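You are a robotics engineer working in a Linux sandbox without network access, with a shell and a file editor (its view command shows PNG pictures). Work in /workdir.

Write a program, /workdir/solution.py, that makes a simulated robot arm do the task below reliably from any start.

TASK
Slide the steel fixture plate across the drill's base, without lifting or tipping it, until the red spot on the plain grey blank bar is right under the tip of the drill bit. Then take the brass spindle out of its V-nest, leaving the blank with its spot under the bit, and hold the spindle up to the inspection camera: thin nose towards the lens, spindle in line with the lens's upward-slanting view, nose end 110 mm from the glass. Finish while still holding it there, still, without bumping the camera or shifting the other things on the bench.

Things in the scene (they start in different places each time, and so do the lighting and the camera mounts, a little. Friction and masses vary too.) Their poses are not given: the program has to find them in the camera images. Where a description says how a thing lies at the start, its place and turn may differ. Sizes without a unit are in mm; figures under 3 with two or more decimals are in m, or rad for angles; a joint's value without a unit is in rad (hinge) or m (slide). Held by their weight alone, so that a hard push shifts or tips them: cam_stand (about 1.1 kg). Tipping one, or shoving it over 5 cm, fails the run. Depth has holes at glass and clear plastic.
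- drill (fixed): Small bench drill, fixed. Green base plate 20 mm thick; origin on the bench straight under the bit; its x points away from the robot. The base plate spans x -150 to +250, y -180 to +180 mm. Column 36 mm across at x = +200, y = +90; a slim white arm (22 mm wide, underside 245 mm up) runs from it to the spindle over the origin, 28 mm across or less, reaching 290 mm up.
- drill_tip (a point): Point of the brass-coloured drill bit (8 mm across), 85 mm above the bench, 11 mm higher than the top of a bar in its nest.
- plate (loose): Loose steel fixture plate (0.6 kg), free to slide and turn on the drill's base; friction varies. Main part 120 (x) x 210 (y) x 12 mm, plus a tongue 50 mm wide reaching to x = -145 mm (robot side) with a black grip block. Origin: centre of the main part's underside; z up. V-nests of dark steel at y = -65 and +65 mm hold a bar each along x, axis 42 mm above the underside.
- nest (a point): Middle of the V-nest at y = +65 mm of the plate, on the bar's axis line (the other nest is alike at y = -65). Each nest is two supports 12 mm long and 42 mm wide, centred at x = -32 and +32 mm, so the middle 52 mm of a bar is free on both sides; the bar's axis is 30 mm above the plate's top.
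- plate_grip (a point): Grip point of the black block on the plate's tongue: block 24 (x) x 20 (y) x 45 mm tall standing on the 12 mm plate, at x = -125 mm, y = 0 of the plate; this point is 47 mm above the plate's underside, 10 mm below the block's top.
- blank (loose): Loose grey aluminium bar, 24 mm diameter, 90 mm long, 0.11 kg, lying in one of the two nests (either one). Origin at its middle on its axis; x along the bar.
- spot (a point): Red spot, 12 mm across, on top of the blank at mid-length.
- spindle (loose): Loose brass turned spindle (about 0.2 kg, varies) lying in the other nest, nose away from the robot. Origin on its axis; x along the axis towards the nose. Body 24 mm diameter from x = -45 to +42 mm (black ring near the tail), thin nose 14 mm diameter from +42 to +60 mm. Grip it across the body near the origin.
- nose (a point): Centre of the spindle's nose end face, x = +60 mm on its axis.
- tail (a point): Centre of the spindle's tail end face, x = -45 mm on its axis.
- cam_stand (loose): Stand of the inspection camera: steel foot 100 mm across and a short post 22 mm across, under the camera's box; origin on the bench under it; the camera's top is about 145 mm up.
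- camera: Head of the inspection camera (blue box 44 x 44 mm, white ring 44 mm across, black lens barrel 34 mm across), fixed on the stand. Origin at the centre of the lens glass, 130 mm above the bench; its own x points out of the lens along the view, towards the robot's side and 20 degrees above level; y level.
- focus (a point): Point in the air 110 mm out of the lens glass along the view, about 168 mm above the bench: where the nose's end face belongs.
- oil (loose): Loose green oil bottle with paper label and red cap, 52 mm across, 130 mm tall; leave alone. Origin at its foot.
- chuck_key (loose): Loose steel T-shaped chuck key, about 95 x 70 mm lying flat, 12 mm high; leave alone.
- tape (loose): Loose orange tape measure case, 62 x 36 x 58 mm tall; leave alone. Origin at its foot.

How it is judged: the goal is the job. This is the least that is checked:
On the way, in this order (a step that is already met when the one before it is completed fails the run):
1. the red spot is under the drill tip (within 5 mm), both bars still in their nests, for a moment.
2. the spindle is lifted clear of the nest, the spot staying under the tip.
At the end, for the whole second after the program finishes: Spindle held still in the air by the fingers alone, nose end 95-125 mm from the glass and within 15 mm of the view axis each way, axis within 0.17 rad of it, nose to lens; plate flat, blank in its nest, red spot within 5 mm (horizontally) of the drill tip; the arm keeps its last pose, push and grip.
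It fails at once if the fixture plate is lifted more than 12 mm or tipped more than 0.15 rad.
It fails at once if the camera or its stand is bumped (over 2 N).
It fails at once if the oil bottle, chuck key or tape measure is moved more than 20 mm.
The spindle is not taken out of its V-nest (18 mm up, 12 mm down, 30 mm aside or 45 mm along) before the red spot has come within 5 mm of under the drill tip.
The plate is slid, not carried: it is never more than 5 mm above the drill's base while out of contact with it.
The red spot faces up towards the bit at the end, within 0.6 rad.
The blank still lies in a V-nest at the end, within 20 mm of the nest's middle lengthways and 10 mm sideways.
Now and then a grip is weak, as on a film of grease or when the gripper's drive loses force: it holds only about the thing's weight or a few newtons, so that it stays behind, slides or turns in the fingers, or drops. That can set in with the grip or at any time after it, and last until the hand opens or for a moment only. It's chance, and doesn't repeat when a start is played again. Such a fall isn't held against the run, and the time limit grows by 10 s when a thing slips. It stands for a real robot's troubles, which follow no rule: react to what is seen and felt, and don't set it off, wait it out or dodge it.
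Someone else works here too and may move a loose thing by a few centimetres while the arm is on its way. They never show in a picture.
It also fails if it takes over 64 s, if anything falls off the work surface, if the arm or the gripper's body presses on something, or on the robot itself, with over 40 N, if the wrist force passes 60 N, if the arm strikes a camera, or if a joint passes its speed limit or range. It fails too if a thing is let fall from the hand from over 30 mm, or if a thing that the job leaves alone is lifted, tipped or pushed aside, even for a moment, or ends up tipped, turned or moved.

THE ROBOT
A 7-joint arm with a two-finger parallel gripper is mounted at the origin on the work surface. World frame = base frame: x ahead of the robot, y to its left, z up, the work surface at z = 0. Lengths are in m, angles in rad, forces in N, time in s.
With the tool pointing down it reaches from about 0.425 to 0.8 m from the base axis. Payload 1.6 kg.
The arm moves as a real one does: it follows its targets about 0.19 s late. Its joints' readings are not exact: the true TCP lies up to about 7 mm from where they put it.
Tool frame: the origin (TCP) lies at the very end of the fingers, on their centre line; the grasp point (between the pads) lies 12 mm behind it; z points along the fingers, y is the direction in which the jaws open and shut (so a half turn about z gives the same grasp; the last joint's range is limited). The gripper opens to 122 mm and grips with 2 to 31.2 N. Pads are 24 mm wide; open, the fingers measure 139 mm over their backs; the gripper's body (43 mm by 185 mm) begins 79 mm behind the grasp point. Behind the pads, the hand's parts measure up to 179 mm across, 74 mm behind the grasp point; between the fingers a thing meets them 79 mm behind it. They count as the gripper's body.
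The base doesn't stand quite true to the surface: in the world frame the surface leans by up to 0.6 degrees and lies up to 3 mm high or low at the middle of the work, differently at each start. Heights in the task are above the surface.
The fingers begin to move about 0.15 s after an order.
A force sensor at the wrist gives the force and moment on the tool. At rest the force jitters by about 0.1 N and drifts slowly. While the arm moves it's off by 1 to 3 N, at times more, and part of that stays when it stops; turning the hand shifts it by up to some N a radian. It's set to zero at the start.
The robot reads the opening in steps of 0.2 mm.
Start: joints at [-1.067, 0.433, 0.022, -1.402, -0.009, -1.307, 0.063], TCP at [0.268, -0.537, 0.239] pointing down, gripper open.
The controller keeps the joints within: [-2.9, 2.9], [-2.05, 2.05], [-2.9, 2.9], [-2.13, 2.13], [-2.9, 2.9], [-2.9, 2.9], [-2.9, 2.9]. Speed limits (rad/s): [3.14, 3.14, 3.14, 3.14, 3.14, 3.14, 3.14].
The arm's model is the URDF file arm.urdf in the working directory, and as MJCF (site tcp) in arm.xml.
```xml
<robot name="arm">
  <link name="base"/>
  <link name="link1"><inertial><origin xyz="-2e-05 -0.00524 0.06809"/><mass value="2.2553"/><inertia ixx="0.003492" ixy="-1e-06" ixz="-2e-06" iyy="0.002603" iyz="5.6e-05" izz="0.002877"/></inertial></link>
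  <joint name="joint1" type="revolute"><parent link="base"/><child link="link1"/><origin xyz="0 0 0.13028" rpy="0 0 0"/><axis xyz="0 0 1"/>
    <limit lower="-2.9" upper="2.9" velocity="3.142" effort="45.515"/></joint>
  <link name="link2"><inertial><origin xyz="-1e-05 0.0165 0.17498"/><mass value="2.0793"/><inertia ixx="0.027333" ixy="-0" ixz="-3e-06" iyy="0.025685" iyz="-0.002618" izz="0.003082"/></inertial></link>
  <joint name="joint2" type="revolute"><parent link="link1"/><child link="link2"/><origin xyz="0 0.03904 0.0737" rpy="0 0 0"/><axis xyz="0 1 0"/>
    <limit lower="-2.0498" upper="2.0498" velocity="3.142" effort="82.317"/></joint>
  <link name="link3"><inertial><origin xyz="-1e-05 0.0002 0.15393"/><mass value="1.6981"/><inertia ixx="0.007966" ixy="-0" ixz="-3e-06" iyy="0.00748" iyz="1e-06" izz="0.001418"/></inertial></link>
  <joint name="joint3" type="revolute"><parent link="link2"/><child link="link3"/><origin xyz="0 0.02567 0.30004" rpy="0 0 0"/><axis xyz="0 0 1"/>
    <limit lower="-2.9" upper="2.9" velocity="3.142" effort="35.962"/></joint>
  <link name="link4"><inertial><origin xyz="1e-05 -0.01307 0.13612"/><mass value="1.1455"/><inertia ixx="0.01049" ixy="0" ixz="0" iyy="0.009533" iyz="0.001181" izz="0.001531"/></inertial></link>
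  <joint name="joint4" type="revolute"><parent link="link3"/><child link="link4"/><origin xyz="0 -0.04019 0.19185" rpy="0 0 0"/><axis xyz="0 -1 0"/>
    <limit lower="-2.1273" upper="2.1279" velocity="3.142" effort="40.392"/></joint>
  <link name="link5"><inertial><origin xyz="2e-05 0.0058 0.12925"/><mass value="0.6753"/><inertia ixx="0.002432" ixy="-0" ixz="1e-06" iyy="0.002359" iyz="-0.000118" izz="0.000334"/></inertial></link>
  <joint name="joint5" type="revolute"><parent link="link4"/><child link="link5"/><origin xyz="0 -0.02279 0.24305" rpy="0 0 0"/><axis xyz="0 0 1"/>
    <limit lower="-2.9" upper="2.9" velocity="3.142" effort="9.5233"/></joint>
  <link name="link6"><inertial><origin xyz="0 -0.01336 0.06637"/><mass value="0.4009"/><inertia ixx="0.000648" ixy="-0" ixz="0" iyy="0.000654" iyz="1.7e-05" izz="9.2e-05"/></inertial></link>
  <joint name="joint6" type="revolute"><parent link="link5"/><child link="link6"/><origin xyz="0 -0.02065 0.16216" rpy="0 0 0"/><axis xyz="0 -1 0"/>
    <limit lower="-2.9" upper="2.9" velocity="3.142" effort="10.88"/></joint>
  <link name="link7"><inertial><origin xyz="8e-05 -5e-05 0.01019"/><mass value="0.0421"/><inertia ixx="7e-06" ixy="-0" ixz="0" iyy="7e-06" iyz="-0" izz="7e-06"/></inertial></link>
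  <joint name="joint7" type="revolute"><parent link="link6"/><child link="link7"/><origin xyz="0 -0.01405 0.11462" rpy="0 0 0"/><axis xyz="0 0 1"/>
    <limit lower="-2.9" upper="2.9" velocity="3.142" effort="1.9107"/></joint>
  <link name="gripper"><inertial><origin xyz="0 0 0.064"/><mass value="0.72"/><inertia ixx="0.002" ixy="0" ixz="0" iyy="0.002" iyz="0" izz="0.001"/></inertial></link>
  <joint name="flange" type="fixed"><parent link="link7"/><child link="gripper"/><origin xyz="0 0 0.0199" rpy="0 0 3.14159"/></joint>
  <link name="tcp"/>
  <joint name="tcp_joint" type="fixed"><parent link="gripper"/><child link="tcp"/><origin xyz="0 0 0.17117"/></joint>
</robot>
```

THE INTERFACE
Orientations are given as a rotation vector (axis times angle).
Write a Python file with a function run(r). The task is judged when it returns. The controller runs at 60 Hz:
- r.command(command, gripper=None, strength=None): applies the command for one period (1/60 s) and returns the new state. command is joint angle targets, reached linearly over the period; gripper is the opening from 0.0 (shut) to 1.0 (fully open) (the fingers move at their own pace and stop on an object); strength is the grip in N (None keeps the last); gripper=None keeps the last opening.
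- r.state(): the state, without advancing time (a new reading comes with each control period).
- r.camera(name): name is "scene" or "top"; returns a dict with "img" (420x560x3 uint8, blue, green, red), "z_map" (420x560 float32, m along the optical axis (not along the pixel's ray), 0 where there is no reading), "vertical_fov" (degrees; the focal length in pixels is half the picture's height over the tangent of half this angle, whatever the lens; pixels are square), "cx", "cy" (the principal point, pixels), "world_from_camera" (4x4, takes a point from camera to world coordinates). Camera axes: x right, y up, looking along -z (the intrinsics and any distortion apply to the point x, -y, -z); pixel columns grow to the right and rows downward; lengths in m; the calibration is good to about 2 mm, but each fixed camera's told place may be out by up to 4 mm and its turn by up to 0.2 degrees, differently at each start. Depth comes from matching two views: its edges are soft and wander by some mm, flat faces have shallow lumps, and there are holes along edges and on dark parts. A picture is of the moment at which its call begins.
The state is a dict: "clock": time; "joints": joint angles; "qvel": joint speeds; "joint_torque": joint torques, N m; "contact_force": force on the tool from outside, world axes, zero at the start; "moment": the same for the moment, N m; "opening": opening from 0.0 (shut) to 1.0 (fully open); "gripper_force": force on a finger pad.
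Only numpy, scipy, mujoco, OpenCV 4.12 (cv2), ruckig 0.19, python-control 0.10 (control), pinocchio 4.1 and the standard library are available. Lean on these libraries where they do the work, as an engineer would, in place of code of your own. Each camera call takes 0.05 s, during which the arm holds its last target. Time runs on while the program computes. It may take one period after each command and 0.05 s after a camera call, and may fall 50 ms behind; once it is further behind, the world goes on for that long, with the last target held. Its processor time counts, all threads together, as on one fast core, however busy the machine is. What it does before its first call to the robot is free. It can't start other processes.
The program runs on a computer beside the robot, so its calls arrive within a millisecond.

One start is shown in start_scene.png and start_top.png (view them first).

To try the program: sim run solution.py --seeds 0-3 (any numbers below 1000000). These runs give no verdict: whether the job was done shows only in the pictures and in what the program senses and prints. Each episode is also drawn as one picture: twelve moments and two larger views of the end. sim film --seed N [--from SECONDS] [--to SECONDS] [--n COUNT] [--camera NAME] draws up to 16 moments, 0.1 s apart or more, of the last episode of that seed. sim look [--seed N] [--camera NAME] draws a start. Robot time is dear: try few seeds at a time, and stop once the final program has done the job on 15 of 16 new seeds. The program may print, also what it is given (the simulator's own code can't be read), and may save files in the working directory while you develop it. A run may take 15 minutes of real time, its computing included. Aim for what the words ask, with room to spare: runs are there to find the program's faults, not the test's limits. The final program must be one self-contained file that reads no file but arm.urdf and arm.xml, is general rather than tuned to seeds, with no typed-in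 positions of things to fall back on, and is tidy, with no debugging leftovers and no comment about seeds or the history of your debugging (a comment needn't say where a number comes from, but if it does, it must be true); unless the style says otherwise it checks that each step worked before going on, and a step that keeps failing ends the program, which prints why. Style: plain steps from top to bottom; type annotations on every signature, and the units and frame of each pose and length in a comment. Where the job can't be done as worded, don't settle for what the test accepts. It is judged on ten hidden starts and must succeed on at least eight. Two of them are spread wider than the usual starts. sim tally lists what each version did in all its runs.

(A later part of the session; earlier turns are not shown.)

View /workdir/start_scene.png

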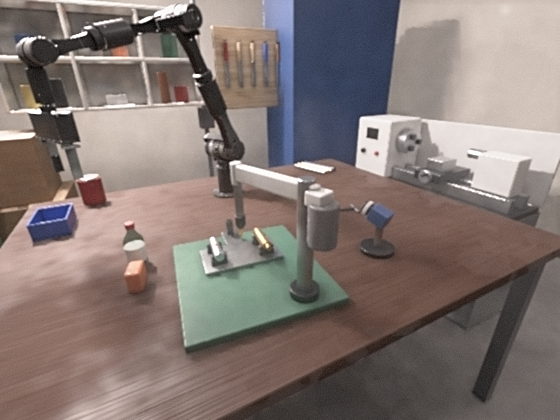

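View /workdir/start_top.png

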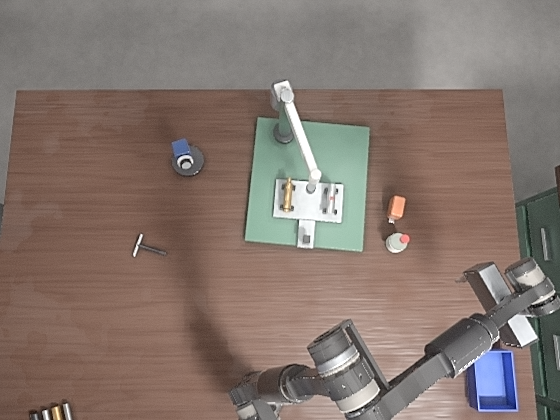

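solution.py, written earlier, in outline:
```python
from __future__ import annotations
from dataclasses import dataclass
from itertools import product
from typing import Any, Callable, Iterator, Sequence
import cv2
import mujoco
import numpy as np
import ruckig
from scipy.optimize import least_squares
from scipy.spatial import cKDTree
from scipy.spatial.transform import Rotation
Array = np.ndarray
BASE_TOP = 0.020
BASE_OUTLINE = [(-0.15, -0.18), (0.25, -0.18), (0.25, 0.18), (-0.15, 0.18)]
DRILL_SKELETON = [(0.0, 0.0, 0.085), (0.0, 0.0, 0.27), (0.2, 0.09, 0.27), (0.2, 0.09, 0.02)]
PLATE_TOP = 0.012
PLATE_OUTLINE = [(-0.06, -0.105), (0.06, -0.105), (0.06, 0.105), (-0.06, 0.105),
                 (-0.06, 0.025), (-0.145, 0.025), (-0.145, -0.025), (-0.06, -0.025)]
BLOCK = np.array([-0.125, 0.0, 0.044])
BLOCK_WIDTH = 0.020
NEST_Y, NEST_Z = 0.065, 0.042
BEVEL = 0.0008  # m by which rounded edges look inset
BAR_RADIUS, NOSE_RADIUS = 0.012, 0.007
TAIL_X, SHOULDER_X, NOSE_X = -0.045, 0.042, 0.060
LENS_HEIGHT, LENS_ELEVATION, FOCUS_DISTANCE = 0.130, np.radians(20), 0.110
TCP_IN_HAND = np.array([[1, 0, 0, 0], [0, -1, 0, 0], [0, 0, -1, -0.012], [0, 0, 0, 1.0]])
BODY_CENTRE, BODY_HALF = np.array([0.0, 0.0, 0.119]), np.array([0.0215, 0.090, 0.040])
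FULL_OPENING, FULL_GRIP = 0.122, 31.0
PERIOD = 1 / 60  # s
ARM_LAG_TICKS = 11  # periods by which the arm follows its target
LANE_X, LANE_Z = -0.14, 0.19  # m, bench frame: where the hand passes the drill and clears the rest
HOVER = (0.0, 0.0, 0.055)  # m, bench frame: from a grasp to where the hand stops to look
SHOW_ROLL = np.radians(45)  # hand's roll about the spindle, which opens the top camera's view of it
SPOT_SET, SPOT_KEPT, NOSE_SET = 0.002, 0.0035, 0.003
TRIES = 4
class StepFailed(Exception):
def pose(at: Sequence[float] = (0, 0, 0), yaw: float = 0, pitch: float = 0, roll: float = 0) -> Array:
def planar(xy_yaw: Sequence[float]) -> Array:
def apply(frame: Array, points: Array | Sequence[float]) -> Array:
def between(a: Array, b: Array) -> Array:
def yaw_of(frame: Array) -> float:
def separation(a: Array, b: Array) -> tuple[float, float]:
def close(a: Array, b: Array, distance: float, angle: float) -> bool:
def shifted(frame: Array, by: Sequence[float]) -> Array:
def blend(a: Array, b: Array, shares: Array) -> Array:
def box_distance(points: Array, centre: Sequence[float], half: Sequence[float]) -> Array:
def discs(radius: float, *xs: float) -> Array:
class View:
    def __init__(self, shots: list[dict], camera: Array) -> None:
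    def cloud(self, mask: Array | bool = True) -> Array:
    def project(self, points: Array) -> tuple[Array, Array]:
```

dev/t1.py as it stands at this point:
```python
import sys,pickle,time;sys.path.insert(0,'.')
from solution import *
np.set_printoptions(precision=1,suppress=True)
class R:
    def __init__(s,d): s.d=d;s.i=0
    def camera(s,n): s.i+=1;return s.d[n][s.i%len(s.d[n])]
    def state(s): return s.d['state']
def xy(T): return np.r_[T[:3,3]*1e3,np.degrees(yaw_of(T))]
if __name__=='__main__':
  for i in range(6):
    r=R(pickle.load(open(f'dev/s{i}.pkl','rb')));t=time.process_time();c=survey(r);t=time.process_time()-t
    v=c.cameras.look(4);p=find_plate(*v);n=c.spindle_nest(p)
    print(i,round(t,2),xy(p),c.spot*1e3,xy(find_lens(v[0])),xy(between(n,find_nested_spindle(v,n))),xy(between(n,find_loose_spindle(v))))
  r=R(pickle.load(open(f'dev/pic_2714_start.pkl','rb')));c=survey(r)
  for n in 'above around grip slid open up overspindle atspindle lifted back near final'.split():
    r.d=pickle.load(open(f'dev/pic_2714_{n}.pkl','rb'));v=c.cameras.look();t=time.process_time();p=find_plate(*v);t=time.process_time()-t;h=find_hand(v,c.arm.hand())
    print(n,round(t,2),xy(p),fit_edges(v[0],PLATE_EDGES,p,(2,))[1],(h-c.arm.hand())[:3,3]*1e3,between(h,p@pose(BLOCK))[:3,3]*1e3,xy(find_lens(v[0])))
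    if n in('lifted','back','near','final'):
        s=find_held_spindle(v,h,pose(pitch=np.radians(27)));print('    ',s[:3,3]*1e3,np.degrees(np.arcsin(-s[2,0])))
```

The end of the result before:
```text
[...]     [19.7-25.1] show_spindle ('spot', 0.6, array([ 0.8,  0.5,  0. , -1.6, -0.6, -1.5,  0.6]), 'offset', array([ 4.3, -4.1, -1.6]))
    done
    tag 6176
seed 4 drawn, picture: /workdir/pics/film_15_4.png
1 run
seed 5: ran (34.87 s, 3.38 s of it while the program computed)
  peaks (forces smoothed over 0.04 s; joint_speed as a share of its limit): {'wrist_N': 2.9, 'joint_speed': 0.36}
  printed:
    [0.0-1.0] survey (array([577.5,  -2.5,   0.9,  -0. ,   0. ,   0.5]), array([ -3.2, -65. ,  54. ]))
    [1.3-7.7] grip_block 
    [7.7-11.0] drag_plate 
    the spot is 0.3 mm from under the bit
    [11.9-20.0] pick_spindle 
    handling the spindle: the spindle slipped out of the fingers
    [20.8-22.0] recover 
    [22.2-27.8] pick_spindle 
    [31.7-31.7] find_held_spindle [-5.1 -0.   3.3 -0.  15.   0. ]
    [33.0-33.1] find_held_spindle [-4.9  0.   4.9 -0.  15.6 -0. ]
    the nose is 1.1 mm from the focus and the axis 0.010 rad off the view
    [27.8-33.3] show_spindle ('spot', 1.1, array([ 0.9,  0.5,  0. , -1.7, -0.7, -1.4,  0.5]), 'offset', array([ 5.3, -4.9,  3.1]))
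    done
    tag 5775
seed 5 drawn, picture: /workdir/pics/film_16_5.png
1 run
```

```bash
cd /workdir; cat > dev/lg.py <<'E'
import sys,pickle,time;sys.path.insert(0,'.')
from solution import *
np.set_printoptions(precision=3,suppress=True)
d=pickle.load(open(f'dev/r_{sys.argv[1]}.pkl','rb'));n,last,st,o,a=d['pics'][int(sys.argv[2])]
vs=[View([last[c]],d['poses'][c]) for c in('top','scene')]
class R:
    def state(s):return st
arm=Arm(R(),d['bench']);t=time.time();G=loose_grasps(vs,o);print(len(G),time.time()-t)
cell=Cell(arm,None,None,find_lens(vs[0]),None)
for g,op in G[:25]:
    h=o@g;ap=route(arm.target(),shifted(h,HOVER))+[h]
    print(g[:3,3],np.degrees(Rotation.from_matrix(g[:3,:3]).as_euler('ZYX')).round(),op,arm.reaches(ap),way_to_show(cell,h,np.linalg.inv(g),ap) is not None)
E
python dev/lg.py 5796 2
```

View /workdir/pics/film_14_2.png

```text
4 0.09590339660644531
[-0.015  0.     0.003] [  0. -15.   0.] 0.04 False False
[-0.015  0.     0.003] [180.  15.   0.] 0.04 False False
[-0.015  0.     0.003] [  0. -15.   0.] 0.056 False False
[-0.015  0.     0.003] [180.  15.   0.] 0.056 False False
```

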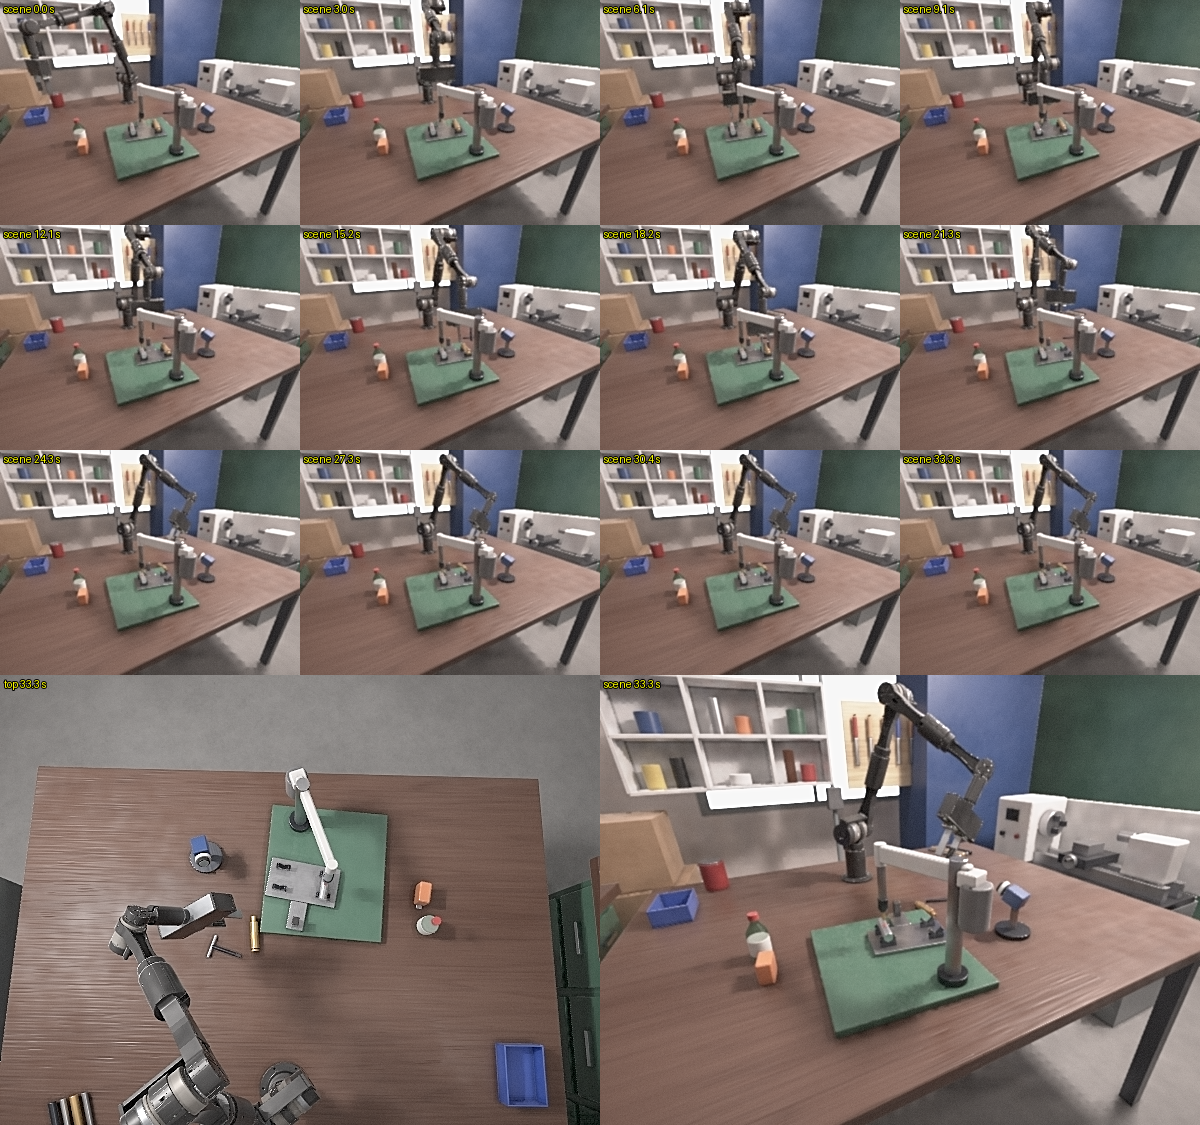

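```bash
cd /workdir; cat > dev/nt.py <<'E'
import sys,pickle,glob;sys.path.insert(0,'.');sys.path.insert(0,'dev')
from solution import *
from t1 import R
import matplotlib; matplotlib.use('Agg'); import matplotlib.pyplot as plt
C=[]
for i in range(6):
    r=R(pickle.load(open(f'dev/s{i}.pkl','rb')));c=survey(r);v=c.cameras.look(2);C.append((v,find_loose_spindle(v)))
for f in sorted(glob.glob('dev/r_[0-9]*.pkl')):
    d=pickle.load(open(f,'rb'));seen=set()
    for n,last,st,o,a in d['pics']:
        if n in seen:continue
        seen.add(n);C.append(([View([last[c]],d['poses'][c]) for c in('top','scene')],a[0]@o if 'held' in n else o))
fig,A=plt.subplots(4,4,figsize=(20,14));A=A.ravel()
for (vs,T),ax in zip(C,A):
    v=vs[0];x,y=np.meshgrid(np.arange(-.06,.0751,.001),np.arange(-.018,.0181,.001))
    s=np.cross(v.camera[:3,3]-T[:3,3],T[:3,0]);s/=np.linalg.norm(s)
    L=sample(v.lab,v.project(T[:3,3]+x[...,None]*T[:3,0]+y[...,None]*s)[0]);Y=np.clip(L[...,2]-abs(L[...,1]),0,99)
    ax.plot(x[0]*1e3,Y.mean(0)*4,'y',x[0]*1e3,L[12:25,:,0].mean(0),'k');ax.grid()
    for q in(-45,42,60):ax.axvline(q)
plt.tight_layout();plt.savefig('dev/a.png',dpi=90)
E
python dev/nt.py
```

View /workdir/dev/a.png

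```text
Traceback (most recent call last):
  File "/workdir/dev/nt.py", line 2, in <module>
    from solution import *
  File "/workdir/solution.py", line 15, in <module>
    import mujoco
  File "/workdir/dev/nt.py", line 3, in <module>
    from t1 import R
  File "/workdir/dev/t1.py", line 3, in <module>
    np.set_printoptions(precision=1,suppress=True)
    ^^
NameError: name 'np' is not defined
```

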